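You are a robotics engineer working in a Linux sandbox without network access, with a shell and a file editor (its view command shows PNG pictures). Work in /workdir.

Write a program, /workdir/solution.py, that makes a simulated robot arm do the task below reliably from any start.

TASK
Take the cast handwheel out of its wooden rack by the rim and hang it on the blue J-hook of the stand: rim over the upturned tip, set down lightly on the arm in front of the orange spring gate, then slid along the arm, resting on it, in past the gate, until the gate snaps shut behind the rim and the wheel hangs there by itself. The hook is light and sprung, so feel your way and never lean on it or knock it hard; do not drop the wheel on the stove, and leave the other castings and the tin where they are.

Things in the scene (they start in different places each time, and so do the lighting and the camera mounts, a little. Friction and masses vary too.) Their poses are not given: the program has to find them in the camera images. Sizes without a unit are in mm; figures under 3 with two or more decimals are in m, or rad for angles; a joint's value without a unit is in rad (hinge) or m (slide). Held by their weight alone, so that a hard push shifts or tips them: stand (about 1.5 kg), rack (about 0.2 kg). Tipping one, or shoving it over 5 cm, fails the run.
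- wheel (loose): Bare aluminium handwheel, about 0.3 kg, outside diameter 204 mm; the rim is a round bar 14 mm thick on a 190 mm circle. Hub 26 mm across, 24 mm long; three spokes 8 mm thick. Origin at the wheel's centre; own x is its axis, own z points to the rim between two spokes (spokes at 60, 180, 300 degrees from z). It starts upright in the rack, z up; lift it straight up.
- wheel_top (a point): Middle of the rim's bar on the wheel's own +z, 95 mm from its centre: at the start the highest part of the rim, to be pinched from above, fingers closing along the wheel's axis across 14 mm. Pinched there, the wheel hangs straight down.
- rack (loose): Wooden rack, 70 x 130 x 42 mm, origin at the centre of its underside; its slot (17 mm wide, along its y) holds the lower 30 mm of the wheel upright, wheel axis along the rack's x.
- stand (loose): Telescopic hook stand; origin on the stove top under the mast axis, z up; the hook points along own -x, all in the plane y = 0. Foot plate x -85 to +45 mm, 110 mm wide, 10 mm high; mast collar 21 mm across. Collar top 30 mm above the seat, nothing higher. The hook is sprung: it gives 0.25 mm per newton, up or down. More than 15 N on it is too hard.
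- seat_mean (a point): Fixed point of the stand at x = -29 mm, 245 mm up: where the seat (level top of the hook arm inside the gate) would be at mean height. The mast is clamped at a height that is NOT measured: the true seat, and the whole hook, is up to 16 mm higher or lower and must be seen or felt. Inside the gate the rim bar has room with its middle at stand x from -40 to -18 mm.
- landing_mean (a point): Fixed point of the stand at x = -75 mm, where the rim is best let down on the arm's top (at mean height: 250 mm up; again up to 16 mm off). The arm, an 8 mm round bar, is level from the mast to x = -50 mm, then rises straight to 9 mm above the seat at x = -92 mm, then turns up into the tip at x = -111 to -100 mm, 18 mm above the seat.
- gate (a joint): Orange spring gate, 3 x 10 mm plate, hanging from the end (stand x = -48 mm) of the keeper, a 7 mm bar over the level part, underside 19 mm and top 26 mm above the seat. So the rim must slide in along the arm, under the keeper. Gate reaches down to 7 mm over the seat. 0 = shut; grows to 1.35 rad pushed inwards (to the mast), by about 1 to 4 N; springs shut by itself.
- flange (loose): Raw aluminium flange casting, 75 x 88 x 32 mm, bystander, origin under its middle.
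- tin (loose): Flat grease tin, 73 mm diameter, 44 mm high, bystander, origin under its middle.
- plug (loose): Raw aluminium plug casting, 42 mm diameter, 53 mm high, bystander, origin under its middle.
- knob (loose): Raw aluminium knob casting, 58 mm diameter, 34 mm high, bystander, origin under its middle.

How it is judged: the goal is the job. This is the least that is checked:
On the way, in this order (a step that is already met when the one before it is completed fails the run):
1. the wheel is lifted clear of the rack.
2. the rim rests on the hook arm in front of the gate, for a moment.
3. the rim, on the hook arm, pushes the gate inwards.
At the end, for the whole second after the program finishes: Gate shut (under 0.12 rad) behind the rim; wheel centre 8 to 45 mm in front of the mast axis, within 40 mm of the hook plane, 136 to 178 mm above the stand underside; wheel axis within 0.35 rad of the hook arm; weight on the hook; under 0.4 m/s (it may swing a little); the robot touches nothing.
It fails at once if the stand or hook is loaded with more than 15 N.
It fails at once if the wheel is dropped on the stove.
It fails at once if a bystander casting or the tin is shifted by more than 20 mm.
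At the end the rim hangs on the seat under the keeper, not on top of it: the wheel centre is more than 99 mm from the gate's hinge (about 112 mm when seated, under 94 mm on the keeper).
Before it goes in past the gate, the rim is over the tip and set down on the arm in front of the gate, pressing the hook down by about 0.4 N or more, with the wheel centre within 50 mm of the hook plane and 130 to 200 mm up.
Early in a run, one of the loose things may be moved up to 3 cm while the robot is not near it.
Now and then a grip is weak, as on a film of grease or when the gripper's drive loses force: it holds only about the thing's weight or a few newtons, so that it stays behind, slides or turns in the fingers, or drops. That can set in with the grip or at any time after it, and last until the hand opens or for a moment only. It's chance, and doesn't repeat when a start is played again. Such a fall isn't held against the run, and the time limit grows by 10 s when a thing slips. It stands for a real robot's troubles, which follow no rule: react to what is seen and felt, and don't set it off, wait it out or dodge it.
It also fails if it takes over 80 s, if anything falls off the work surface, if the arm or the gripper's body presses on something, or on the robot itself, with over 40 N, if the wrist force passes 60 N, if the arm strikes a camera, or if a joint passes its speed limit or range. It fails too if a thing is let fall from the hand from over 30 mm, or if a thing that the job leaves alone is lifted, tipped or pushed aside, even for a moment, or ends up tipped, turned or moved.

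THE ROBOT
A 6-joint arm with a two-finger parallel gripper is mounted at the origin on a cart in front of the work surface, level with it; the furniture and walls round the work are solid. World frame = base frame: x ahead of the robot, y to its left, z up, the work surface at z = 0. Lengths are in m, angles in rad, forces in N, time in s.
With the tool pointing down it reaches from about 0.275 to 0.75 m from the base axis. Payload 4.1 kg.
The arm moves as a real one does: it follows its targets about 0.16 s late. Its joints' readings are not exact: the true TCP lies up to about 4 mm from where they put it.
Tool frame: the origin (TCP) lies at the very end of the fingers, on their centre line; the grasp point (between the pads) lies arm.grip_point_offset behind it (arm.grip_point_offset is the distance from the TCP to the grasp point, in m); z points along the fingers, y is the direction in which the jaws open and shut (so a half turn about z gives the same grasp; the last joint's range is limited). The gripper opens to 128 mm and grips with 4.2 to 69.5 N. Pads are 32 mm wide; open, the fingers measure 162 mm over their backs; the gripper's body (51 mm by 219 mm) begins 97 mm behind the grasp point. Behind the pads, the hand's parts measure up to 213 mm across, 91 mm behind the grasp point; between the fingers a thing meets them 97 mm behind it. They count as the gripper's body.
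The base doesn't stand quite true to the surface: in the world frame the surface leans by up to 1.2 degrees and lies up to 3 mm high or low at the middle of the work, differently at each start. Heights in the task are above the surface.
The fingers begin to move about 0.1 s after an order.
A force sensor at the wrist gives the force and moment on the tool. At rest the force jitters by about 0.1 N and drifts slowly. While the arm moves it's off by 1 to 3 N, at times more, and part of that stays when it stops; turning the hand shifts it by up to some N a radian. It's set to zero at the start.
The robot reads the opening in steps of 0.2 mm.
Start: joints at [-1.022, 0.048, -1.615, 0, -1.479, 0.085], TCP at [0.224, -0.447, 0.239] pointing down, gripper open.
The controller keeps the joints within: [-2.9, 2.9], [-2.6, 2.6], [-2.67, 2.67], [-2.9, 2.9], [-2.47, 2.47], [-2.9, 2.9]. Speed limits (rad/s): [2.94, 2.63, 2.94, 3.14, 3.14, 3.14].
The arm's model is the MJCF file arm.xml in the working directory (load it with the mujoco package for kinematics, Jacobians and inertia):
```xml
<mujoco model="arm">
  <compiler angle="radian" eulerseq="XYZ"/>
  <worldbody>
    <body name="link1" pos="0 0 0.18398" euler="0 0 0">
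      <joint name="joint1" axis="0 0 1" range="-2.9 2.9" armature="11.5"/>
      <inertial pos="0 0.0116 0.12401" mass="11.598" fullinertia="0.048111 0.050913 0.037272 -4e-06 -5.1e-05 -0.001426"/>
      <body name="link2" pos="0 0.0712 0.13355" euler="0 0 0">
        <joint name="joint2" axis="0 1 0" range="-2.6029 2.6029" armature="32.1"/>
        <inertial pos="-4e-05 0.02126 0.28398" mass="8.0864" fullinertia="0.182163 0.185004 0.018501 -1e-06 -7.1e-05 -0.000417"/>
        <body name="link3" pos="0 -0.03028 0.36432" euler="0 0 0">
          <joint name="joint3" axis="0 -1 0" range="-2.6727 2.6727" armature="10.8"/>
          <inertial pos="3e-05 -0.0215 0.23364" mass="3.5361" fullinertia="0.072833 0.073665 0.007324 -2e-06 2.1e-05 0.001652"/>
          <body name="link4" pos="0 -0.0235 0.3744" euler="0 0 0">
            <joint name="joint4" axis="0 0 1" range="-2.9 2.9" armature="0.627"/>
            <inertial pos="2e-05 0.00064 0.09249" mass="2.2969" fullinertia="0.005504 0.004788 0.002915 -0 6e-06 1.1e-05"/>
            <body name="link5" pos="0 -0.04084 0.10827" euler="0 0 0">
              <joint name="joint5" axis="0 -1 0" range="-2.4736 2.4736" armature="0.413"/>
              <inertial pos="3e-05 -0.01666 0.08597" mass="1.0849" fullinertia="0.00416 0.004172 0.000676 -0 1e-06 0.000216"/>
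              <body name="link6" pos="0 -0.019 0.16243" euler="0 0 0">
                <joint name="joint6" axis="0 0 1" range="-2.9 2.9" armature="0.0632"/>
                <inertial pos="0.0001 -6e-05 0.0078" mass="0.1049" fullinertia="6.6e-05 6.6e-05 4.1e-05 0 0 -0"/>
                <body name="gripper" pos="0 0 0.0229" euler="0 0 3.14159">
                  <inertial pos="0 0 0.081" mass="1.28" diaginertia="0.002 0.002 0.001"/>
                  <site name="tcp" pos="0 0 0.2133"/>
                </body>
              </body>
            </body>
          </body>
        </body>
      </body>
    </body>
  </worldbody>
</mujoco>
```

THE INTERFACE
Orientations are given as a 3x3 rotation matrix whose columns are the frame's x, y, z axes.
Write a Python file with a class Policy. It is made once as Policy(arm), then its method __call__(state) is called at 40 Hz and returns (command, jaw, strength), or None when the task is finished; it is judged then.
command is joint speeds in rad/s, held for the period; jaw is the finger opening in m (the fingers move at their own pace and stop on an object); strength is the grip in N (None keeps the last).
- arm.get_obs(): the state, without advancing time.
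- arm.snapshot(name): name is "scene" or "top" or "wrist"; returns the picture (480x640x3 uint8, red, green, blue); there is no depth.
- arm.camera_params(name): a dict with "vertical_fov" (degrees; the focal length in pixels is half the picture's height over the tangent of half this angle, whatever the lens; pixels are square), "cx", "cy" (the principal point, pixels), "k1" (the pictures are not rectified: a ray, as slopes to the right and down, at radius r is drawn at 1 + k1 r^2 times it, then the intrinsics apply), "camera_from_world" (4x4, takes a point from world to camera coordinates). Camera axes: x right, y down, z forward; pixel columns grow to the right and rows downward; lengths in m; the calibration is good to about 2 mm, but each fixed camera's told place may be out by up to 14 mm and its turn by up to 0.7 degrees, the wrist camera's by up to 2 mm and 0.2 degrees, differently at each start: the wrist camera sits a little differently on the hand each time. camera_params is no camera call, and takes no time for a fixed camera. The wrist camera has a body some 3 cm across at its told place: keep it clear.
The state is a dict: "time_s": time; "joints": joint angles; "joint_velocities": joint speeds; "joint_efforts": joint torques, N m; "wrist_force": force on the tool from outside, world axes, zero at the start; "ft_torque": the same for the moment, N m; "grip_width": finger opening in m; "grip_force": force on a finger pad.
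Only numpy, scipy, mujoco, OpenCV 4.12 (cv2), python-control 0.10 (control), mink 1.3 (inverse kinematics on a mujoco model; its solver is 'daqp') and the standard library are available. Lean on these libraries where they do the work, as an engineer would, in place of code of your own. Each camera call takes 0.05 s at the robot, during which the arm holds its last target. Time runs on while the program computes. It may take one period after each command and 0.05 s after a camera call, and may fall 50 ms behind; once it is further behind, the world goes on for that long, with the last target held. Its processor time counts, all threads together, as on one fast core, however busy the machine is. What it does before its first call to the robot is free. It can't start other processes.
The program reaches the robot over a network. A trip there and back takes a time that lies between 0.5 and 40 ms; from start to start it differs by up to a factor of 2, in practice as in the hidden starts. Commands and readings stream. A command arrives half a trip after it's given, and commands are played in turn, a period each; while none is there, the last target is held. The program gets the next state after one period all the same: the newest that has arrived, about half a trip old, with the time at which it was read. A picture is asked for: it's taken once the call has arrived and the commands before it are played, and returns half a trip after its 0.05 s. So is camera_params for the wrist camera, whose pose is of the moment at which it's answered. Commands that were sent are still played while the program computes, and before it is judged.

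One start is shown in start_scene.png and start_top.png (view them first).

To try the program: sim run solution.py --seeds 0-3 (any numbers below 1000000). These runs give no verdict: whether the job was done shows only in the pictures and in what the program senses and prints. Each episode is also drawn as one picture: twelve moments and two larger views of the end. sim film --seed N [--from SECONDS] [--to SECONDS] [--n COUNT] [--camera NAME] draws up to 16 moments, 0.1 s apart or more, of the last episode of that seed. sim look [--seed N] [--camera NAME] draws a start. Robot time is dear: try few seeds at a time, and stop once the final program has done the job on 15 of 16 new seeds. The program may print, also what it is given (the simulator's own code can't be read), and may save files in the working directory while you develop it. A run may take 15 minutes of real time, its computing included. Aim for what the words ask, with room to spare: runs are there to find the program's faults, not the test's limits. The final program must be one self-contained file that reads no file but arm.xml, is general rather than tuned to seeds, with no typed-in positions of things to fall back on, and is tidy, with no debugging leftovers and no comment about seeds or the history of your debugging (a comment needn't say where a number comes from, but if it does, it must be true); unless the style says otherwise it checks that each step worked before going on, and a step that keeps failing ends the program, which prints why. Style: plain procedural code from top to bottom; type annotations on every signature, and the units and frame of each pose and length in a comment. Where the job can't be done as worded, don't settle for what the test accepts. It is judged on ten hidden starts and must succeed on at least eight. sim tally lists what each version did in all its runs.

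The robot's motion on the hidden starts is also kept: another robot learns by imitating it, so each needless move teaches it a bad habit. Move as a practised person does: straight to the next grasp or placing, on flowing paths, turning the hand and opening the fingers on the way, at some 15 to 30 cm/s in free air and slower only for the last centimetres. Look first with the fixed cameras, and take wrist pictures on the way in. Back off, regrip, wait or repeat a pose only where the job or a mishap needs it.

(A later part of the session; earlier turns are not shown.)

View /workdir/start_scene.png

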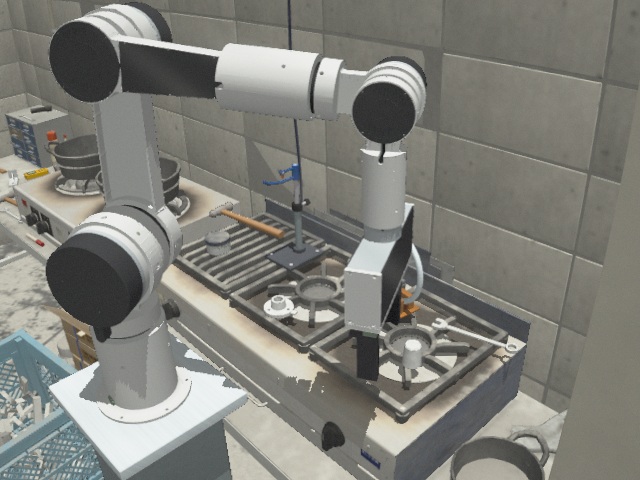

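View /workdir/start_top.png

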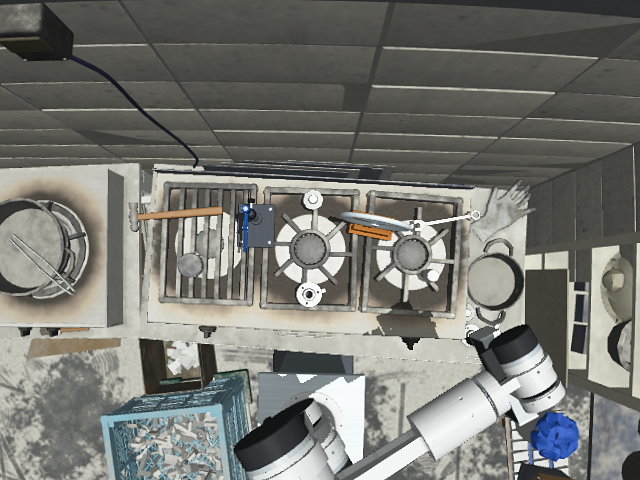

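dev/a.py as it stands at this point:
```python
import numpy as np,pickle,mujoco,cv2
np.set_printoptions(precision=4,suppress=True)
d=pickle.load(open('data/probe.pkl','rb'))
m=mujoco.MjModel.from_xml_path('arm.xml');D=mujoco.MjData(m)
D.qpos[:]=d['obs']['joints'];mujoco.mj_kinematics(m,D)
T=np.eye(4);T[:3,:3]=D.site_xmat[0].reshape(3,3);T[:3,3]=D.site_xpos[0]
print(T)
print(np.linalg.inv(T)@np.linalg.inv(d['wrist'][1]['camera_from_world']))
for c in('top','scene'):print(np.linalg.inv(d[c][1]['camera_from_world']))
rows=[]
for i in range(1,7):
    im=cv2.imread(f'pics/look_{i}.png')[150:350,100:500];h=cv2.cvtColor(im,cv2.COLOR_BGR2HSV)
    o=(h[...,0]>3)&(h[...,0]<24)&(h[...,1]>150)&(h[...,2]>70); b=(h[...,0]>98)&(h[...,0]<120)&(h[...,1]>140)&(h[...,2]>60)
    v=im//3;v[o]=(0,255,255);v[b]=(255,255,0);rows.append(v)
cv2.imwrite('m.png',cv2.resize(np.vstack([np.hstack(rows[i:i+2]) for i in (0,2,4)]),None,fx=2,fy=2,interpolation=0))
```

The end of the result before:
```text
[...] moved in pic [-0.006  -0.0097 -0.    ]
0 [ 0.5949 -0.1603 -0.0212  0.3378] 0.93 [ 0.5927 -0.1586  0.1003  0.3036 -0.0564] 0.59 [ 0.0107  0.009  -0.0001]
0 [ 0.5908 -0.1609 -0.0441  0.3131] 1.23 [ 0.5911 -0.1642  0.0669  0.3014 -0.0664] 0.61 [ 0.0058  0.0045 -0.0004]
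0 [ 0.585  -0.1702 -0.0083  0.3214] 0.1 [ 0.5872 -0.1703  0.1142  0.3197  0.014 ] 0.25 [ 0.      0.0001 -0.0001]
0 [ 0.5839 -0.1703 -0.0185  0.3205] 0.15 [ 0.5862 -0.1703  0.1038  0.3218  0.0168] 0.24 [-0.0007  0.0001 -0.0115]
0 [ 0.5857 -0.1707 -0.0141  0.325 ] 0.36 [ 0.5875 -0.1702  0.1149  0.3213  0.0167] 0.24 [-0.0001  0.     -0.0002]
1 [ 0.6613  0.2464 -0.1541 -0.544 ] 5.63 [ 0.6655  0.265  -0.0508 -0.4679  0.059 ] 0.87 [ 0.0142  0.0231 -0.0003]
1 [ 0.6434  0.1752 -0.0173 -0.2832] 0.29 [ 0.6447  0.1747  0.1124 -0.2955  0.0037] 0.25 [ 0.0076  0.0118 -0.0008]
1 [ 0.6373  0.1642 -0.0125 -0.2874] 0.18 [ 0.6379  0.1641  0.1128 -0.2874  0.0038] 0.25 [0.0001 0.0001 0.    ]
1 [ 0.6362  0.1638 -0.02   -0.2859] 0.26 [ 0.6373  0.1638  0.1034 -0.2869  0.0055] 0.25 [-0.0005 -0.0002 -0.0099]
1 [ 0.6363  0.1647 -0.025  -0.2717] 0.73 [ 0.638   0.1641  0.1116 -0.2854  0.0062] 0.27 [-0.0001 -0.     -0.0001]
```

```bash
cd /workdir; cat > solution.py <<'E'
"""Take the handwheel out of its rack and hang it on the gated J-hook.

Units are m, rad, N and s unless a comment says otherwise. A pose is a 4x4 matrix. Frames:
  world  the robot's base.
  hand   the tool's axes, with the origin at the grasp point between the pads.
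  wheel  origin at its centre, x along its axis, z towards the place where the rim is pinched.
  hook   the stand's axes, with the origin on the mast axis at the height of the seat.
A stance is [x, y, z, yaw, roll]: the grasp point (m, world), the heading of the line on which
the jaws close, and the lean of the hand about that line (rad; 0 = fingers straight down).

Functions that take robot time are generators which yield one command per control period.
"""
from collections.abc import Callable, Generator
from dataclasses import dataclass, field
from typing import Any

import cv2
import mujoco
import numpy as np
from scipy.spatial.transform import Rotation

Array = np.ndarray
Command = tuple[Array, float, float]
type Steps[T] = Generator[Command, None, T]

PERIOD = 0.025                # s
LAG = 0.18                    # s from a command to the arm's motion
PICTURE_AGE = 0.054           # s from the exposure to the first state read after it
FREE_SPEED = 0.28             # m/s
TURN_SPEED = 1.0              # rad/s
RAMP_TIME = 0.5               # s to get up to speed

RIM_RADIUS = 0.095            # m, wheel centre to the middle of the bar
RIM_BAR = 0.007               # m, radius of the bar
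RACKED_HEIGHT = 0.114         # m, centre of the racked wheel above the surface
SEAT_HEIGHT = 0.245           # m, mean height of the seat above the surface
TIP = np.array([-0.1068, 0.0, 0.014])    # m, hook frame: centre of the rounded tip

JAW_OPEN = 0.06               # m
JAW_RELEASE = 0.036           # m
GRIP = 60.0                   # N
LOOK_HEIGHT = 0.335           # m, world z of the grasp point: the fingers clear the stand
# The fingers cannot pass under the keeper. Leaning the hand puts them beside the hook and the
# wheel's centre right under it, so the hook is not pushed sideways and the wheel does not swing.
HANG_ROLL = -0.42             # rad
FRONT_X = -0.165              # m, hook frame: where the carried rim lines up with the hook
LANDING_X = -0.075            # m, hook frame
SEATED_X = -0.0245            # m, hook frame: past the gate's sweep, short of the collar
PASS_HEIGHT = 0.036           # m, hook frame: underside of the rim as it goes over the tip
REST_LOAD = 2.0               # N on the hook while sliding

HAND_ROW = 342                # px: the gripper's body fills the wrist picture below this row
FINGER_ROW = 254              # px: the fingers begin below this row
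ORANGE = ((4, 150, 70), (24, 255, 255))      # HSV ranges
BLUE = ((98, 150, 50), (120, 255, 255))

cv2.setNumThreads(1)
MODEL = mujoco.MjModel.from_xml_path("arm.xml")
DATA = mujoco.MjData(MODEL)


class Failure(Exception):
    """A step went wrong in a way that ends the job."""


@dataclass
class View:
    image: Array              # RGB
    lens: Array               # 3x3 intrinsics, px
    distortion: Array         # OpenCV coefficients
    pose: Array               # camera in world, m
    hand: Array               # hand in world at the exposure, m
    last_row: int             # px: nothing below this row is used


@dataclass
class Stroke:
    change: Array             # stance difference, m and rad, world
    duration: float           # s
    elapsed: float = 0.0      # s


@dataclass
class Robot:
    arm: Any
    state: dict[str, Any]
    joints: Array             # commanded joint targets, rad
    goal: Array               # stance at which the running strokes end, world
    camera: Array             # wrist camera in the hand frame, m
    jaw: float = JAW_OPEN     # m
    strength: float = GRIP    # N
    strokes: list[Stroke] = field(default_factory=list)
    forces: list[Array] = field(default_factory=list)    # wrist force per period, N, world


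# ---------------------------------------------------------------- kinematics

def make_pose(position: Any, yaw: float = 0.0, roll: float = 0.0) -> Array:
    """Pose at a position (m), turned about z and then about its own x."""
    pose = np.eye(4)
    pose[:3, :3] = Rotation.from_euler("ZX", [yaw, roll]).as_matrix()
    pose[:3, 3] = position
    return pose


def place(pose: Array, points: Any) -> Array:
    """Points (m) taken from a pose's own frame to its parent's."""
    return np.asarray(points) @ pose[:3, :3].T + pose[:3, 3]


def heading(pose: Array) -> float:
    """Yaw of a pose's x axis."""
    return float(np.arctan2(pose[1, 0], pose[0, 0]))


def hand_pose(arm: Any, joints: Array) -> Array:
    """Hand in world, m."""
    DATA.qpos[:] = joints
    mujoco.mj_kinematics(MODEL, DATA)
    pose = np.eye(4)
    pose[:3, :3] = DATA.site("tcp").xmat.reshape(3, 3)
    pose[:3, 3] = DATA.site("tcp").xpos - arm.grip_point_offset * pose[:3, 2]
    return pose


def stance_pose(stance: Array) -> Array:
    """Hand in world (m) for a stance; the wrist camera is on the right of the heading."""
    fingers_down = np.array([[0, -1, 0, 0], [-1, 0, 0, 0], [0, 0, -1, 0], [0, 0, 0, 1]])
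    return make_pose(stance[:3], stance[3], stance[4]) @ fingers_down


def solve_joints(arm: Any, target: Array, joints: Array) -> Array:
    """Joints for a hand pose (world, m), by Newton steps from joints close to the answer."""
    jacobian = np.zeros((6, 6))
    for _ in range(2):
        pose = hand_pose(arm, joints)
        mujoco.mj_comPos(MODEL, DATA)
        mujoco.mj_jac(MODEL, DATA, jacobian[:3], jacobian[3:], pose[:3, 3].copy(),
                      MODEL.body("gripper").id)
        turn = Rotation.from_matrix(target[:3, :3] @ pose[:3, :3].T).as_rotvec()
        error = np.r_[target[:3, 3] - pose[:3, 3], turn]
        joints = joints + np.linalg.lstsq(jacobian, error, rcond=0.01)[0]
    return np.clip(joints, MODEL.jnt_range[:, 0] + 0.03, MODEL.jnt_range[:, 1] - 0.03)


# ---------------------------------------------------------------- motion

def progress(stroke: Stroke) -> float:
    """Share of a stroke that is done: steady speed between two raised-cosine ramps."""
    ramp = min(RAMP_TIME, stroke.duration / 2)
    t = min(stroke.elapsed, stroke.duration - stroke.elapsed)
    run = (t - ramp / np.pi * np.sin(np.pi * t / ramp)) / 2 if t < ramp else t - ramp / 2
    share = run / (stroke.duration - ramp)
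    return share if stroke.elapsed <= stroke.duration / 2 else 1 - share


def commanded_stance(robot: Robot) -> Array:
    """The stance (world) that the running strokes add up to just now."""
    return robot.goal - sum(s.change * (1 - progress(s)) for s in robot.strokes)


def head_for(robot: Robot, stance: Any, least_time: float = 0.6) -> None:
    """Start a stroke to a stance (world). It blends with the strokes that are still running."""
    change = stance - robot.goal
    cruise = max(np.linalg.norm(change[:3]) / FREE_SPEED, np.abs(change[3:]).max() / TURN_SPEED)
    robot.strokes.append(Stroke(change, max(least_time, cruise + min(RAMP_TIME, cruise))))
    robot.goal = np.array(stance, dtype=float)


def halt(robot: Robot) -> None:
    robot.goal = commanded_stance(robot)
    robot.strokes = []


def time_left(robot: Robot) -> float:
    return max((s.duration - s.elapsed for s in robot.strokes), default=0.0)


def tick(robot: Robot) -> Steps[None]:
    """Play one period of the running strokes."""
    for stroke in robot.strokes:
        stroke.elapsed += PERIOD
    robot.strokes = [s for s in robot.strokes if s.elapsed < s.duration]
    target = solve_joints(robot.arm, stance_pose(commanded_stance(robot)), robot.joints)
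    speeds = (target - robot.joints) / PERIOD
    speeds /= max(1.0, np.abs(speeds).max() / 2.0)
    robot.joints = robot.joints + speeds * PERIOD
    yield speeds, robot.jaw, robot.strength
    robot.forces.append(robot.state["wrist_force"])


def travel(robot: Robot, overlap: float = 0.0) -> Steps[None]:
    """Play the strokes until only `overlap` s of them are left."""
    while time_left(robot) > overlap:
        yield from tick(robot)


def wait(robot: Robot, seconds: float) -> Steps[None]:
    for _ in range(round(seconds / PERIOD)):
        yield from tick(robot)


def mean_force(robot: Robot, periods: int) -> Array:
    """Wrist force (N, world) over the latest periods."""
    return np.mean(robot.forces[-periods:], axis=0)


# ---------------------------------------------------------------- cameras

def take_view(robot: Robot, name: str) -> View:
    before = robot.arm.get_obs()
    image = robot.arm.snapshot(name)
    after = robot.arm.get_obs()
    share = np.interp(after["time_s"] - PICTURE_AGE, [before["time_s"], after["time_s"]], [0, 1])
    hand = hand_pose(robot.arm, (1 - share) * before["joints"] + share * after["joints"])
    told = robot.calibration[name]
    focal = image.shape[0] / 2 / np.tan(np.radians(told["vertical_fov"]) / 2)
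    lens = np.array([[focal, 0, told["cx"]], [0, focal, told["cy"]], [0, 0, 1]])
    distortion = np.array([told["k1"], 0, 0, 0])
    if name == "wrist":
        return View(image, lens, distortion, hand @ robot.camera, hand, HAND_ROW)
    return View(image, lens, distortion, np.linalg.inv(told["camera_from_world"]), hand, len(image))


def project(view: View, pose: Array, points: Any) -> tuple[Array, Array]:
    """Pixels of points (m) in the frame `pose` (world), and their slopes (px/m) in that frame."""
    in_camera = np.linalg.inv(view.pose) @ pose
    pixels, slopes = cv2.projectPoints(place(in_camera, points), np.zeros(3), np.zeros(3),
                                       view.lens, view.distortion)
    return pixels[:, 0], slopes[:, 3:6].reshape(-1, 2, 3) @ in_camera[:3, :3]


def back_project(view: View, pixels: Array, height: float) -> Array:
    """World x, y (m) at which the pixels' rays meet the plane z = height."""
    slopes = cv2.undistortPoints(pixels[:, None].astype(float), view.lens, view.distortion)[:, 0]
    rays = np.c_[slopes, np.ones(len(slopes))] @ view.pose[:3, :3].T
    return view.pose[:2, 3] + rays[:, :2] * (height - view.pose[2, 3]) / rays[:, 2:]


def colour_mask(view: View, colour: tuple) -> Array:
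    return cv2.inRange(cv2.cvtColor(view.image[:view.last_row], cv2.COLOR_RGB2HSV), *colour)


def patches(view: View, mask: Array, height: float, gap: int) -> list[Array]:
    """Patches of a mask in front of the robot, joined over `gap` px, as world x, y (m)."""
    _, labels = cv2.connectedComponents(cv2.dilate(mask, np.ones((gap, gap), np.uint8)))
    rows, columns = np.nonzero(mask)
    pixels, labels = np.c_[columns, rows], labels[rows, columns]
    found = [back_project(view, pixels[labels == label], height)
             for label in np.flatnonzero(np.bincount(labels) > 40)]
    return [p for p in found if p[:, 0].mean() > 0.25 and np.hypot(*p.mean(axis=0)) < 0.8]


def bounding_box(points: Array) -> tuple[Array, Array, float]:
    """Centre (m), length and width (m), and yaw of the long side of points in world x, y."""
    centre, size, angle = cv2.minAreaRect((points * 1000).astype(np.float32))
    yaw = np.radians(angle if size[0] > size[1] else angle + 90)
    return np.array(centre) / 1000, np.sort(size)[::-1] / 1000, float(yaw)


def patch_of_size(found: list[Array], size: list[float], tolerance: float) -> Array | None:
    """The patch whose length and width (m) best match `size`, if within the tolerance (m)."""
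    misfits = [np.abs(bounding_box(p)[1] - size).sum() for p in found]
    return found[int(np.argmin(misfits))] if found and min(misfits) < tolerance else None


# ---------------------------------------------------------------- outline fitting
# A shape is a list of point clouds (m, own frame); its outline is that of their convex hulls.

def circle(count: int) -> Array:
    angles = np.linspace(0, 2 * np.pi, count, endpoint=False)
    return np.c_[np.cos(angles), np.sin(angles)]


def round_bar(start: Any, end: Any, radius: float) -> Array:
    ball = radius * np.array([[c, s * a, s * b] for c, s in circle(12)[:7] for a, b in circle(16)])
    return np.r_[ball + start, ball + end]


WHEEL_SHAPE = [np.array([[RIM_BAR * s, *((RIM_RADIUS + RIM_BAR * c) * outward)]
                         for outward in circle(60) for c, s in circle(20) if c > -0.4])]
HOOK_SHAPE = [
    round_bar([0, 0, -0.004], [-0.05, 0, -0.004], 0.004),                         # seat
    round_bar([-0.05, 0, -0.004], [-0.092, 0, 0.005], 0.004),                     # slope
    round_bar([-0.092, 0, 0.005], TIP, 0.004),                                    # tip
    round_bar([0, 0, 0.0225], [-0.048, 0, 0.0225], 0.0035),                       # keeper
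    np.array([[*(0.0105 * p), z] for p in circle(24) for z in (-0.011, 0.03)]),   # collar
    np.array([[0.0055 * c - 0.048, y, 0.0055 * s + 0.0225]                        # gate hinge
              for c, s in circle(16) for y in (-0.005, 0.005)]),
]


def outline(view: View, shape: list[Array], pose: Array) -> tuple[Array, Array]:
    """Points (m, own frame) 2 px apart on a shape's outline, and its outward image normals."""
    points, normals, pixels, hulls = [], [], [], []
    for part in shape:
        seen = project(view, pose, part)[0]
        order = cv2.convexHull(seen.astype(np.float32), returnPoints=False)[:, 0]
        order = np.r_[order, order[0]]
        sides = np.diff(seen[order], axis=0)
        lengths = np.linalg.norm(sides, axis=1) + 1e-9
        outward = sides[:, ::-1] * [1, -1] / lengths[:, None]
        along = np.r_[0, np.cumsum(lengths)]
        stops = np.arange(0, along[-1], 2.0)
        side = np.searchsorted(along, stops, side="right") - 1
        share = ((stops - along[side]) / lengths[side])[:, None]
        points.append((1 - share) * part[order[side]] + share * part[order[side + 1]])
        pixels.append(seen[order[side]] + share * sides[side])
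        normals.append(outward[side])
        real = lengths > 0.05
        hulls.append((outward[real], (outward * seen[order[:-1]]).sum(axis=1)[real]))
    pixels = np.vstack(pixels)
    visible = np.all((pixels > 3) & (pixels < [view.image.shape[1] - 4, view.last_row]), axis=1)
    for outward, offsets in hulls:
        visible &= (pixels @ outward.T - offsets).max(axis=1) > -0.2
    return np.vstack(points)[visible], np.vstack(normals)[visible]


def any_edge(step: Array) -> Array:
    """Edge strength of an RGB step from outside an outline to inside."""
    return np.linalg.norm(step, axis=-1)


def blue_edge(step: Array) -> Array:
    return step[..., 2] - step[..., 0]


def edge_offsets(image: Array, pixels: Array, normals: Array, reach: int,
                 edge: Callable[[Array], Array]) -> tuple[Array, Array]:
    """Distance (px) along each normal to the strongest edge in reach, and whether it is one."""
    offsets = np.arange(-reach - 1, reach + 1.1, 0.25)
    grid = (pixels[:, None] + normals[:, None] * offsets[:, None]).astype(np.float32)
    colours = cv2.remap(image, grid, None, cv2.INTER_CUBIC, borderMode=cv2.BORDER_REPLICATE)
    strength = edge(colours[:, :-8] - colours[:, 8:])
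    return offsets[4:-4][strength.argmax(axis=1)], strength.max(axis=1) > 15


def fit_outline(robot: Robot, views: list[View], shape: list[Array], edge: Callable[[Array], Array],
                guess: Array, doubt: list[float], reaches: list[int]) -> Steps[tuple[Array, float]]:
    """Pull a shape's outline onto the pictures' edges while the arm moves on.

    `doubt` is the spread of the guess along and about its own axes (m, rad), and `reaches` the
    search range (px) of each round. Returns the pose (world, m) and the share of the outline
    that lies on an edge.
    """
    images = [view.image.astype(np.float32) for view in views]
    pose, shift, support = guess, np.zeros(6), 0.0
    for count, reach in enumerate(reaches):
        rows, targets, hits = [np.diag(1 / np.array(doubt))], [-shift / doubt], []
        for view, image in zip(views, images):
            points, normals = outline(view, shape, pose)
            if len(points) < 30:
                continue
            pixels, slopes = project(view, pose, points)
            offsets, found = edge_offsets(image, pixels, normals, reach, edge)
            weights = found / np.sqrt(1 + (4 * offsets / reach) ** 2)
            pull = np.einsum("ni,nij->nj", normals, slopes)
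            rows.append(np.c_[pull, np.cross(points, pull)] * weights[:, None])
            targets.append(offsets * weights)
            hits.append(found & (np.abs(offsets) <= 0.75))
        if not hits:
            return guess, 0.0
        shift += np.linalg.lstsq(np.vstack(rows), np.concatenate(targets))[0]
        change = make_pose(shift[:3])
        change[:3, :3] = Rotation.from_rotvec(shift[3:]).as_matrix()
        pose, support = guess @ change, float(np.concatenate(hits).mean())
        if count % 3 == 2:
            yield from tick(robot)
    return pose, support


# ---------------------------------------------------------------- finding things

def spot_racked_wheel(view: View) -> Array | None:
    """Rough pose of the wheel (world, m), from the orange rack that it stands in."""
    mask = cv2.morphologyEx(colour_mask(view, ORANGE), cv2.MORPH_OPEN, np.ones((2, 2), np.uint8))
    gap = int(0.05 * view.lens[0, 0] / view.pose[2, 3])      # px of rack that the wheel may hide
    rack = patch_of_size(patches(view, mask, 0.012, gap), [0.13, 0.07], 0.06)
    if rack is None:
        return None
    centre, _, yaw = bounding_box(rack)
    return make_pose([*centre, RACKED_HEIGHT], yaw % np.pi - np.pi / 2)


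def spot_hook(view: View) -> Array | None:
    """Rough pose of the hook (world, m) in the top picture: a blue bar, thick at the mast."""
    bar = patch_of_size(patches(view, colour_mask(view, BLUE), SEAT_HEIGHT + TIP[2], 5),
                        [0.121, 0.021], 0.03)
    if bar is None:
        return None
    middle, axes = cv2.PCACompute(bar, None)
    along, across = ((bar - middle) @ axes.T).T
    inward = axes[0] * np.sign(np.sum(along * across ** 2))
    tip = middle[0] + inward * ((bar - middle) @ inward).min()
    return make_pose([*(tip + 0.11 * inward), SEAT_HEIGHT], np.arctan2(inward[1], inward[0]))


def align_tip(view: View, hook: Array) -> Array:
    """Shift a rough hook pose (world, m) so that its tip is on the tip in a wrist picture."""
    inward, expected = hook[:2, 0], place(hook, TIP)[:2]
    for bar in sorted(patches(view, colour_mask(view, BLUE), hook[2, 3] + TIP[2], 15), key=len)[::-1]:
        along = bar @ inward
        tip = bar[along < along.min() + 0.008].mean(axis=0)
        if np.linalg.norm(tip - expected) < 0.07:
            return make_pose([*(tip - expected), 0]) @ hook
    return hook


def measure_hook(robot: Robot, views: list[View], guess: Array) -> Steps[tuple[Array, float]]:
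    """Hook pose (world, m) from wrist pictures, and its support."""
    return (yield from fit_outline(robot, views, HOOK_SHAPE, blue_edge, guess,
                                   [0.01, 0.01, 0.01, 0.004, 0.004, 0.05],
                                   [14, 14, 10, 8, 6, 4, 3, 2, 2]))


def measure_hold(robot: Robot, view: View) -> Steps[Array]:
    """Centre of the held wheel (m, hand frame), which may have slid or turned in the fingers."""
    view = replace(view, last_row=FINGER_ROW)
    pinch = view.hand @ stance_pose(np.zeros(5))
    guess = pinch @ make_pose([0, 0, -RIM_RADIUS])
    wheel, _ = yield from fit_outline(robot, [view], WHEEL_SHAPE, any_edge, guess,
                                      [0.002, 0.01, 0.005, 1e-4, 0.01, 0.01], [8, 6, 4, 3, 2, 2])
    return place(np.linalg.inv(view.hand), wheel[:3, 3])


# ---------------------------------------------------------------- the job

def approach_rack(robot: Robot, wheel: Array) -> Steps[Array]:
    """Fly to above the racked wheel (rough pose, world, m) and measure it on the way down."""
    head_for(robot, np.r_[robot.goal[:2], LOOK_HEIGHT, robot.goal[3:]], 1.2)
    for _ in range(3):
        head_for(robot, [*place(wheel, [0, 0.01, 0])[:2], LOOK_HEIGHT, heading(wheel), 0.0])
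        yield from travel(robot, 0.2)
        head_for(robot, robot.goal - [0, 0, 0.06, 0, 0], 0.9)
        yield from wait(robot, 0.225)
        view = take_view(robot, "wrist")
        spotted = spot_racked_wheel(view)
        wheel = wheel if spotted is None else spotted
        fitted, support = yield from fit_outline(robot, [view], WHEEL_SHAPE, any_edge, wheel,
                                                 [0.01, 0.01, 0.003, 1e-4, 0.02, 0.05],
                                                 [7, 5, 4, 3, 2, 2])
        if support > 0.65:
            return fitted
    raise Failure("the wheel could not be made out in its rack")


def pinch_rim(robot: Robot) -> Steps[None]:
    robot.jaw = 0.0
    for _ in range(60):
        yield from tick(robot)
        if robot.state["grip_force"] > 0.7 * robot.strength:
            break


def hanging_stance(hook: Array, hold: Array, x: float, height: float) -> Array:
    """Stance (world) that puts the underside of the rim's top at x and height (m, hook frame).

    `hold` is the wheel's centre in the hand frame, m.
    """
    centre = place(hook, [x, 0, height]) - [0, 0, RIM_RADIUS - RIM_BAR]
    stance = np.array([0, 0, 0, heading(hook), HANG_ROLL])
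    stance[:3] = centre - place(stance_pose(stance), hold)
    return stance


def arm_height(x: float) -> float:
    """Height of the underside of a rim that rests on the arm at x (m, hook frame)."""
    return max(0.0, (-0.0493 - x) * 9 / 42)


def job(robot: Robot) -> Steps[None]:
    top = take_view(robot, "top")
    rough, hook = spot_racked_wheel(top), spot_hook(top)
    wheel = yield from approach_rack(robot, rough)
    bias = wheel[:3, 3] - rough[:3, 3]
    grasp = np.r_[place(wheel, [0, 0, RIM_RADIUS - 0.002]), heading(wheel), 0.0]
    head_for(robot, np.r_[grasp[:2], robot.goal[2], grasp[3:]], 0.55)
    head_for(robot, grasp, 0.9)
    yield from travel(robot)
    robot.jaw = 0.0
    yield from tick(robot)
    again = spot_hook(take_view(robot, "top"))
    hook = make_pose(bias * 0.9) @ (hook if again is None else again)
    yield from pinch_rim(robot)
    hold = np.array([0, 0, RIM_RADIUS - 0.002])
    front = hanging_stance(hook, hold, FRONT_X, PASS_HEIGHT)
    head_for(robot, np.r_[robot.goal[:2], front[2], robot.goal[3:]], 1.0)
    yield from travel(robot, 0.55)
    back = (front[:2] - robot.goal[:2]) @ hook[:2, 0]
    head_for(robot, robot.goal + np.r_[min(back, 0) * hook[:2, 0], 0, 0, 0], 1.0)
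    yield from travel(robot, 0.8)
    head_for(robot, front)
    yield from travel(robot, 0.1)
    head_for(robot, hanging_stance(hook, hold, -0.15, PASS_HEIGHT), 0.8)
    yield from wait(robot, 0.175)
    first = take_view(robot, "wrist")
    hook, support = yield from measure_hook(robot, [first], align_tip(first, hook))
    if support < 0.5:
        raise Failure("hook")
    head_for(robot, hanging_stance(hook, hold, -0.135, PASS_HEIGHT), 0.6)
    hold = yield from measure_hold(robot, first)
    yield from travel(robot, 0.35)
    head_for(robot, hanging_stance(hook, hold, LANDING_X, PASS_HEIGHT), 1.0)
    yield from travel(robot, 0.35)
    head_for(robot, hanging_stance(hook, hold, LANDING_X, 0.022), 0.8)
    yield from wait(robot, 0.25)
    second = take_view(robot, "wrist")
    hook, support = yield from measure_hook(robot, [first, second], hook)
    hold = yield from measure_hold(robot, second)
    land = hanging_stance(hook, hold, LANDING_X, arm_height(LANDING_X))
    head_for(robot, land + [0, 0, 0.007, 0, 0], 0.6)
    yield from travel(robot, 0.1)
    for _ in range(20):
        robot.goal[2] -= 0.004 * PERIOD
        yield from tick(robot)
    for _ in range(150):
        free = np.median(robot.forces[-20:-4], axis=0)
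        if mean_force(robot, 2)[2] - free[2] > 1.0:
            break
        robot.goal[2] -= 0.004 * PERIOD
        yield from tick(robot)
    print("touch", robot.state["time_s"], hand_pose(robot.arm, robot.state["joints"])[:3, 3] - land[:3], free, hold)
    trim = robot.goal[2] - land[2] - 0.0003
    stroke = Stroke(np.zeros(5), 3.2, -0.4)
    while stroke.elapsed < 3.5:
        stroke.elapsed += PERIOD
        x = LANDING_X + (SEATED_X - LANDING_X) * progress(replace(stroke, elapsed=np.clip(stroke.elapsed, 0, 3.2)))
        load = mean_force(robot, 2) - free
        trim += 0.0007 * (load[2] - REST_LOAD) * PERIOD
        robot.goal = hanging_stance(hook, hold, x, arm_height(x) + trim)
        yield from tick(robot)
    take_view(robot, "wrist")
    robot.jaw = JAW_RELEASE
    yield from wait(robot, 0.3)
    head_for(robot, robot.goal - np.r_[0.07 * stance_pose(robot.goal)[:3, 2], 0, 0], 0.8)
    yield from travel(robot)
    yield from wait(robot, LAG)
    yield from measure_hook(robot, [take_view(robot, "wrist")], hook)
    take_view(robot, "scene")


class Policy:
    def __init__(self, arm: Any) -> None:
        state = arm.get_obs()
        calibration = {name: arm.camera_params(name) for name in ("top", "scene", "wrist")}
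        hand = hand_pose(arm, state["joints"])
        camera = np.linalg.inv(calibration["wrist"]["camera_from_world"] @ hand)
        stance = np.r_[hand[:3, 3], heading(hand) + np.pi / 2, 0.0]
        self.robot = Robot(arm, state, np.array(state["joints"]), stance, calibration, camera)
        self.steps = job(self.robot)

    def __call__(self, state: dict[str, Any]) -> Command | None:
        self.robot.state = state
        try:
            return next(self.steps, None)
        except Failure as failure:
            print(f"Stopped: {failure}.")
            return None
E
sed -i 's/^from dataclasses import dataclass, field/&, replace/; s/^    camera: Array   .*/    calibration: dict[str, dict[str, Any]]    # camera_params by camera name\n&/' solution.py
cat > dev/wrap.py <<'E'

import pickle as _pk, time as _tm
np.set_printoptions(precision=4,suppress=True,linewidth=170)
_L={'views':[],'log':[],'fits':[]};_tv=take_view;_fo=fit_outline;_P=Policy
def take_view(robot,name):
    v=_tv(robot,name);_L['views'].append((robot.state['time_s'],name,dict(v.__dict__)));return v
def fit_outline(robot,views,shape,edge,guess,*a):
    p,s=yield from _fo(robot,views,shape,edge,guess,*a)
    k='hook' if shape is HOOK_SHAPE else 'wheel'
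    i=[j for j,v in enumerate(_L['views']) if v[2]['image'] is views[-1].image][0]
    _L['fits'].append((i,k,guess,p,s));print(round(robot.state['time_s'],2),k,p[:3,3],Rotation.from_matrix(p[:3,:3]).as_euler('ZYX').round(3),'d',((p-guess)[:3,3]*1e3).round(1),round(s,2));return p,s
class Policy(_P):
    def __call__(s,st):
        try: c=_P.__call__(s,st)
        except Exception:
            import traceback;print(traceback.format_exc());c=None
        if c is not None and '_fault' in globals(): c=_fault(s,st,c)
        _L['log'].append((st,commanded_stance(s.robot),hand_pose(s.robot.arm,st['joints']),s.robot.jaw))
        if c is None:_pk.dump(_L,open('data/last.pkl','wb'))
        return c
E
cat > dev/run.sh <<'E'
cd /workdir; cat solution.py dev/wrap.py $FAULT > dev/logged.py
for s in "$@"; do rm -f data/last.pkl; sim run dev/logged.py --seeds $s | grep -v '^1 run'; mv data/last.pkl data/r$s.pkl; done
E
cat > dev/plot.py <<'E'
import sys,pickle;sys.path.insert(0,'.')
from solution import *
import matplotlib;matplotlib.use('Agg');import matplotlib.pyplot as plt
S=sys.argv[1:];fig,ax=plt.subplots(len(S),2,figsize=(19,3.6*len(S)),squeeze=False);rows=[]
for a,s in zip(ax,S):
    D=pickle.load(open(f'data/r{s}.pkl','rb'));L=D['log'];t=np.array([l[0]['time_s'] for l in L])
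    a[0].plot(t,[l[0]['wrist_force'] for l in L]);a[0].plot(t,[l[0]['grip_force']/10 for l in L],'k');a[0].grid();a[0].set_title(s);a[0].set_xlim(3,t[-1])
    for j in range(3):a[1].plot(t,1e3*(np.array([l[2][j,3] for l in L])-np.interp(t-.18,t,[l[1][j] for l in L])))
    a[1].plot(t,[l[0]['grip_width']*1e3-14 for l in L],'k');a[1].set_ylim(-4,4);a[1].grid();a[1].set_xlim(3,t[-1])
    I=[v[2]['image'][...,::-1].copy() for v in D['views']]
    for i,k,g,p,_ in D['fits']:
        v=View(**D['views'][i][2]);P,_=outline(v,HOOK_SHAPE if k=='hook' else WHEEL_SHAPE,p)
        if len(P):
            for u in project(v,p,P)[0].round().astype(int):I[i][u[1],u[0]]=(0,0,255) if k=='wheel' else (0,255,0)
    rows+=[im[:350,:480] for im,v in zip(I,D['views']) if v[1]=='wrist']
rows+=[rows[0]*0]*(-len(rows)%4)
cv2.imwrite('m0.png',np.vstack([np.hstack(rows[i:i+4]) for i in range(0,len(rows),4)]))
plt.tight_layout();plt.savefig('m.png')
E
bash dev/run.sh 1; python dev/plot.py 1
```

```text
seed 1: ran (15.75 s)
  peaks (forces smoothed over 0.04 s; joint_speed as a share of its limit): {'wrist_N': 6.07, 'joint_speed': 0.37}
  printed:
    2.34 wheel [ 0.5873 -0.1705  0.1149] [ 0.319  0.014 -0.   ] d [ 4.1 -0.2  0.9] 0.71
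    6.41 hook [0.6336 0.1868 0.2515] [-0.052 -0.002 -0.003] d [-1.3  2.2  5.8] 0.93
    6.46 wheel [0.474  0.2046 0.2037] [-0.072  0.002 -0.416] d [ 0.9  8.4 12.7] 0.55
    7.7 hook [0.6319 0.1871 0.2534] [-0.052 -0.004 -0.006] d [-1.7  0.3  1.9] 0.8
    7.75 wheel [0.5535 0.1859 0.1887] [-0.07   0.011 -0.421] d [0.7 2.4 2.3] 0.61
    touch 9.0 [0.0003 0.0001 0.0051] [-0.3503  0.2278 -3.0037] [-0.0013 -0.0005  0.0919]
    14.39 hook [0.6317 0.1863 0.2531] [-0.05  -0.003 -0.008] d [-0.2 -0.8 -0.3] 0.77
seed 1 drawn, picture: /workdir/pics/film_4_1.png
```

View /workdir/pics/film_4_1.png

View /workdir/m.png

View /workdir/m0.png

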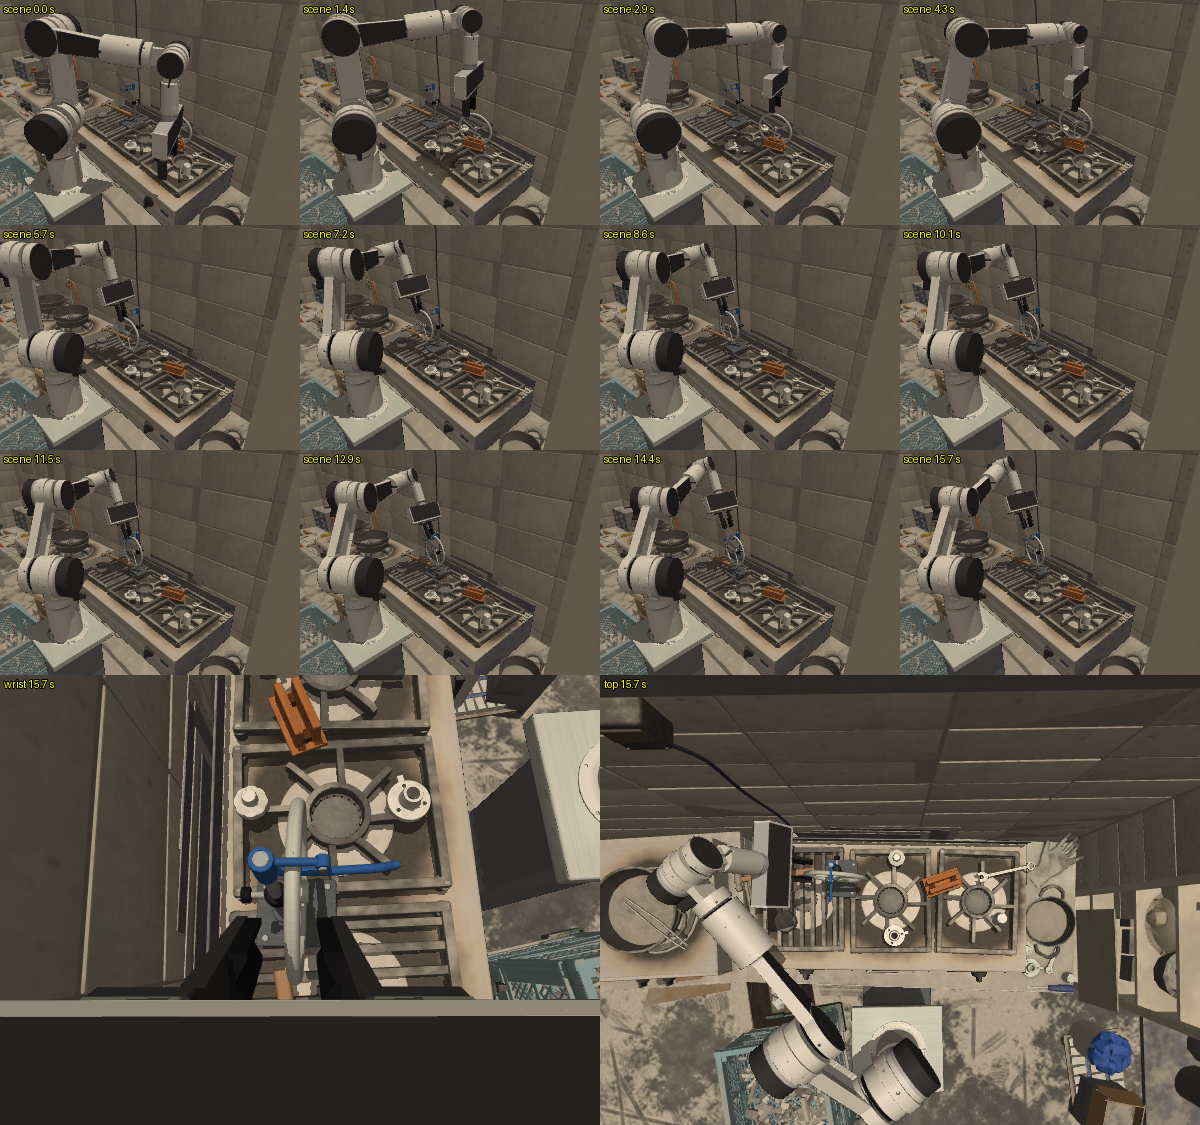

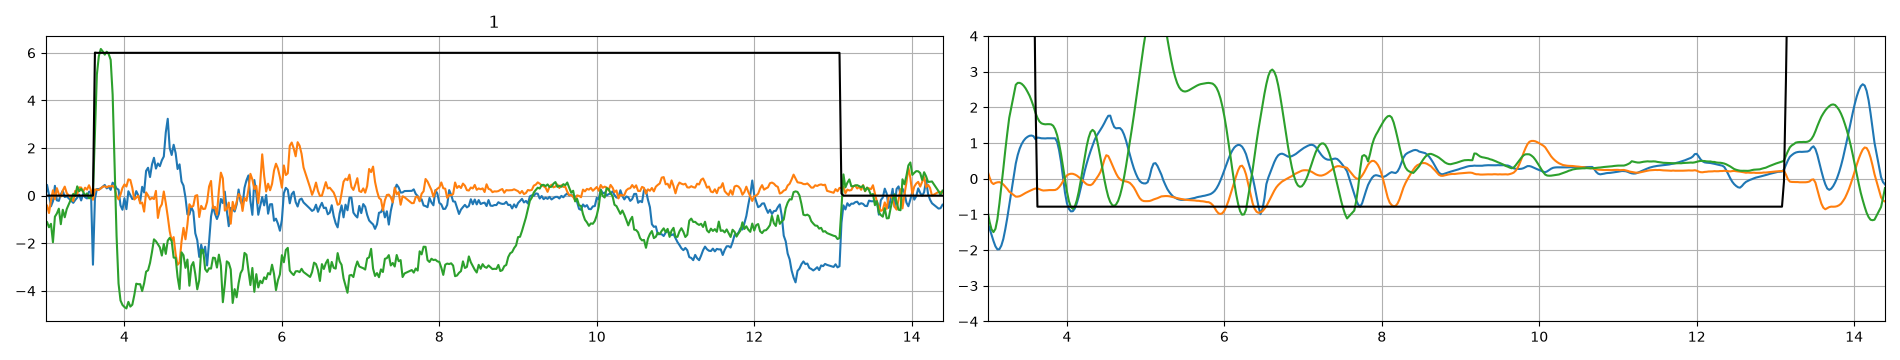

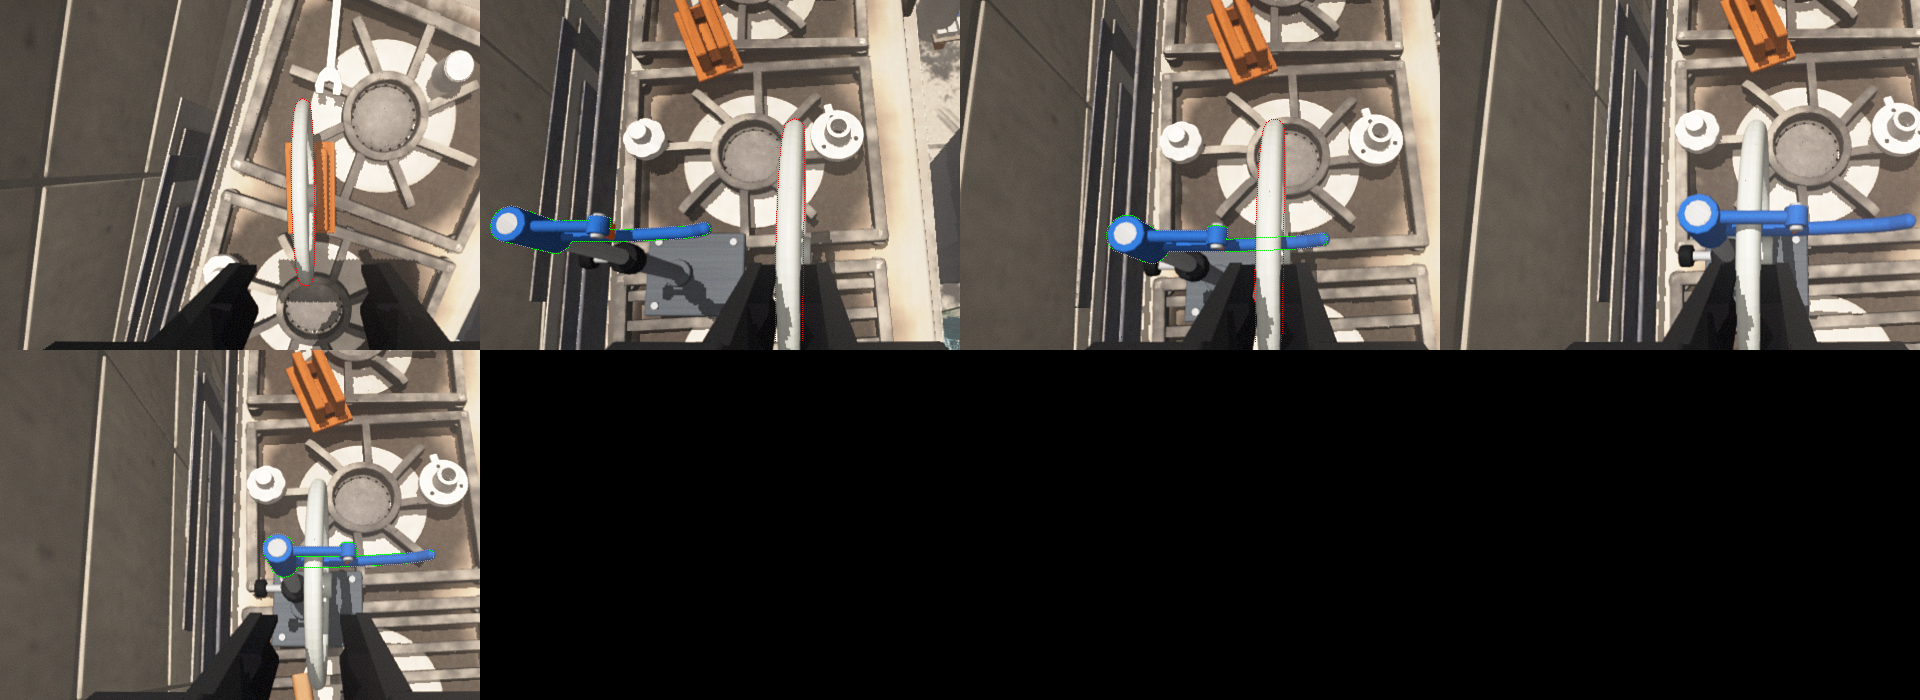

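```bash
cd /workdir; cat > dev/e.py <<'E'
import sys,pickle;sys.path.insert(0,'.')
from solution import *
np.set_printoptions(precision=3,suppress=True,linewidth=170)
D=pickle.load(open(f'data/r{sys.argv[1]}.pkl','rb'));L=D['log'];H=np.linalg.inv([f for f in D['fits'] if f[1]=='hook'][1][3])
t=np.array([l[0]['time_s'] for l in L]);F=np.array([l[0]['wrist_force'] for l in L]);M=np.array([l[0]['ft_torque'] for l in L]);t0=float(sys.argv[2]);b=(t>t0-.5)&(t<t0-.15)
for i in np.flatnonzero(t>t0-.3)[:-30:4]:print(round(t[i],2),1e3*place(H@L[i][2],[-.0013,-.0005,.0919])+[0,0,88],H[:3,:3]@(F[i:i+4].mean(0)-F[b].mean(0)),H[:3,:3]@(M[i:i+4].mean(0)-M[b].mean(0)))
V=[v[2]['image'][...,::-1] for v in D['views']]
z=lambda a,k:cv2.resize(a,None,fx=k,fy=k,interpolation=cv2.INTER_CUBIC)
cv2.imwrite('m.png',np.hstack([z(V[-3][170:310,190:360],4),z(V[-2][170:240,260:360],8),z(V[-1][130:270,230:330],4)]))
E
python dev/e.py 1 9.0
```

View /workdir/m.png

```text
8.72 [-75.13    0.637  11.78 ] [ 0.011 -0.014 -0.047] [-0.007  0.007  0.   ]
8.82 [-75.143   0.643  11.217] [ 0.005 -0.038  0.306] [-0.02  -0.001  0.   ]
8.93 [-75.062   0.678  10.819] [-0.076 -0.018  0.925] [-0.122 -0.009  0.008]
9.02 [-74.976   0.714  10.485] [ 0.142 -0.122  1.693] [-0.224 -0.018  0.013]
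9.12 [-74.904   0.739  10.098] [0.265 0.04  2.842] [-0.317 -0.028  0.02 ]
9.22 [-74.91    0.71    9.783] [0.354 0.251 3.355] [-0.363 -0.036  0.026]
9.32 [-74.896   0.71    9.707] [0.251 0.073 3.448] [-0.388 -0.033  0.023]
9.43 [-74.893   0.714   9.711] [0.259 0.172 3.48 ] [-0.387 -0.038  0.032]
9.52 [-74.892   0.708   9.712] [0.308 0.133 3.452] [-0.385 -0.038  0.025]
9.62 [-74.902   0.72    9.704] [ 0.398 -0.196  3.327] [-0.44  -0.044  0.04 ]
9.72 [-74.685   0.923   9.874] [ 0.01  -0.319  2.72 ] [-0.344 -0.024  0.02 ]
9.82 [-73.821   1.551  10.018] [-0.094 -0.011  1.981] [-0.225 -0.005  0.008]
9.93 [-72.539   1.78    9.719] [-0.035  0.045  1.966] [-0.259 -0.015  0.014]
10.02 [-70.979   1.671   9.048] [0.434 0.109 2.947] [-0.343 -0.021  0.025]
10.12 [-69.123   1.391   8.466] [0.437 0.106 3.194] [-0.353 -0.03   0.027]
10.22 [-67.161   1.115   8.122] [ 0.387 -0.159  2.476] [-0.302 -0.024  0.022]
10.32 [-65.28    1.015   7.868] [ 0.291 -0.098  2.1  ] [-0.245 -0.018  0.012]
10.42 [-63.388   0.996   7.615] [0.291 0.149 1.829] [-0.203 -0.016  0.01 ]
10.52 [-61.509   0.964   7.27 ] [0.21  0.039 1.258] [-0.172 -0.013  0.011]
10.62 [-59.634   0.929   6.876] [-0.058 -0.028  1.251] [-0.162  0.044 -0.026]
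10.72 [-57.935   0.868   6.466] [-1.113  0.078  1.358] [-0.174  0.21  -0.135]
10.82 [-56.112   0.837   6.03 ] [-1.255  0.318  1.587] [-0.173  0.248 -0.159]
10.92 [-54.203   0.837   5.601] [-1.314  0.055  1.459] [-0.158  0.29  -0.188]
11.02 [-52.288   0.839   5.177] [-1.789  0.143  1.502] [-0.16   0.328 -0.214]
11.12 [-50.437   0.812   4.784] [-2.076  0.043  1.684] [-0.203  0.418 -0.267]
11.22 [-48.615   0.747   4.588] [-2.289  0.05   1.881] [-0.232  0.443 -0.282]
11.32 [-46.63    0.797   4.558] [-1.964  0.221  1.771] [-0.219  0.439 -0.278]
11.42 [-44.66    0.85    4.549] [-1.947 -0.106  1.577] [-0.206  0.418 -0.273]
11.52 [-42.741   0.862   4.516] [-1.961 -0.021  1.645] [-0.202  0.391 -0.251]
11.62 [-40.838   0.846   4.469] [-1.819 -0.206  1.461] [-0.191  0.342 -0.217]
11.72 [-38.919   0.842   4.429] [-1.351 -0.01   1.467] [-0.194  0.271 -0.17 ]
11.82 [-36.97    0.85    4.407] [-0.847 -0.079  1.709] [-0.184  0.15  -0.09 ]
11.92 [-34.996   0.865   4.379] [ 0.449 -0.257  1.625] [-0.187 -0.041  0.031]
12.02 [-33.077   0.833   4.379] [-0.019 -0.04   1.649] [-0.219  0.065 -0.04 ]
12.12 [-31.416   0.813   4.355] [-0.198  0.101  1.649] [-0.219  0.057 -0.034]
12.22 [-29.582   0.827   4.317] [-0.291  0.195  2.   ] [-0.222  0.056 -0.041]
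12.32 [-27.792   0.826   4.255] [-0.845 -0.124  2.077] [-0.232  0.276 -0.126]
12.42 [-26.613   0.783   4.155] [-2.583  0.235  2.922] [-0.264  0.723 -0.321]
12.52 [-25.814   0.751   4.048] [-2.844  0.189  3.034] [-0.3    0.844 -0.359]
12.62 [-25.079   0.717   4.058] [-2.537  0.099  2.215] [-0.269  0.784 -0.321]
12.72 [-24.827   0.744   4.153] [-2.729 -0.009  1.843] [-0.243  0.803 -0.331]
12.82 [-24.75    0.746   4.226] [-2.628  0.076  1.6  ] [-0.23   0.794 -0.329]
12.92 [-24.671   0.773   4.306] [-2.593 -0.183  1.337] [-0.206  0.775 -0.318]
13.08 [-24.588   0.813   4.392] [-0.918 -0.018  2.765] [-0.355  0.226 -0.093]
13.18 [-24.06    0.48    4.812] [0.002 0.018 3.529] [-0.422 -0.012  0.006]
13.28 [-23.903   0.49    4.948] [0.051 0.081 3.432] [-0.424 -0.002  0.003]
13.38 [-23.894   0.486   4.953] [-0.002  0.058  3.322] [-0.42  -0.003  0.01 ]
13.48 [-23.724   0.631   5.205] [ 0.13  -0.112  2.888] [-0.409 -0.012  0.017]
13.58 [-24.593   0.823   8.074] [ 0.2   -0.731  2.289] [-0.424 -0.006  0.01 ]
```

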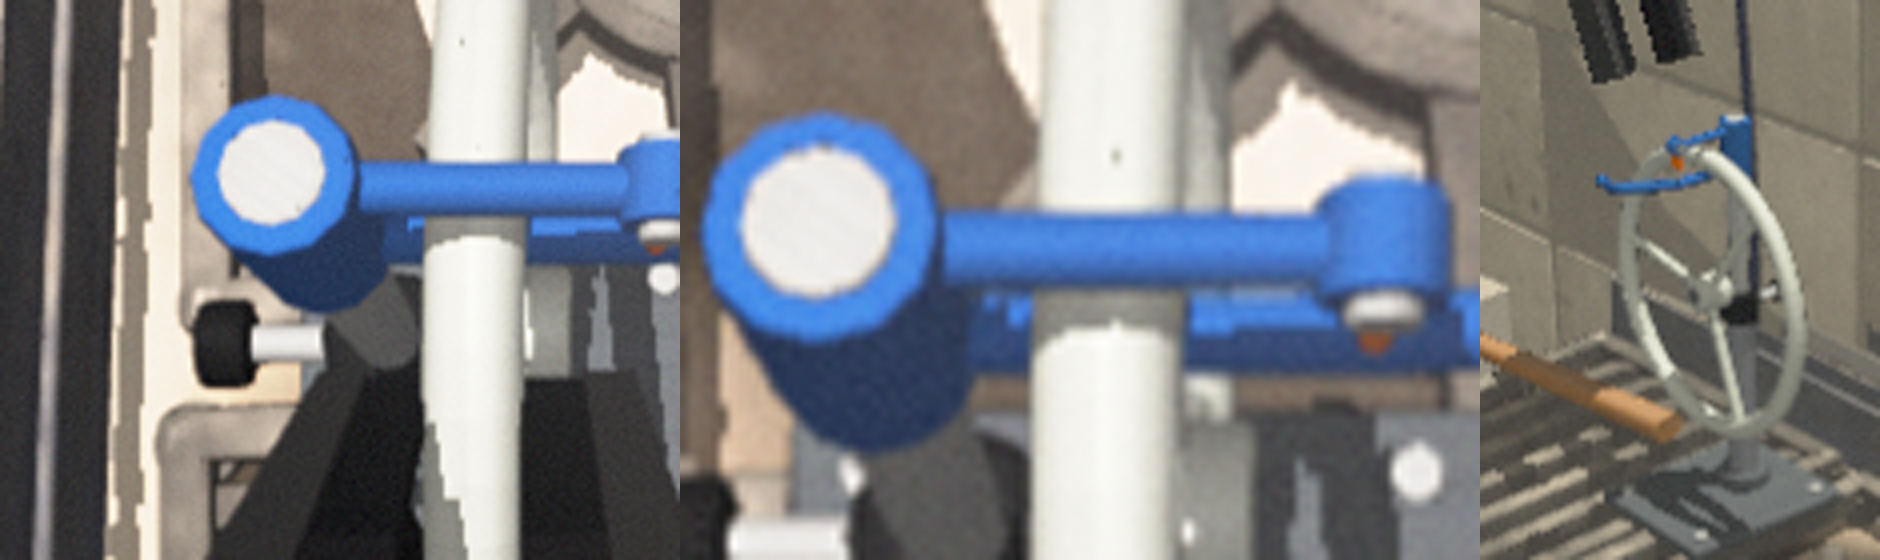

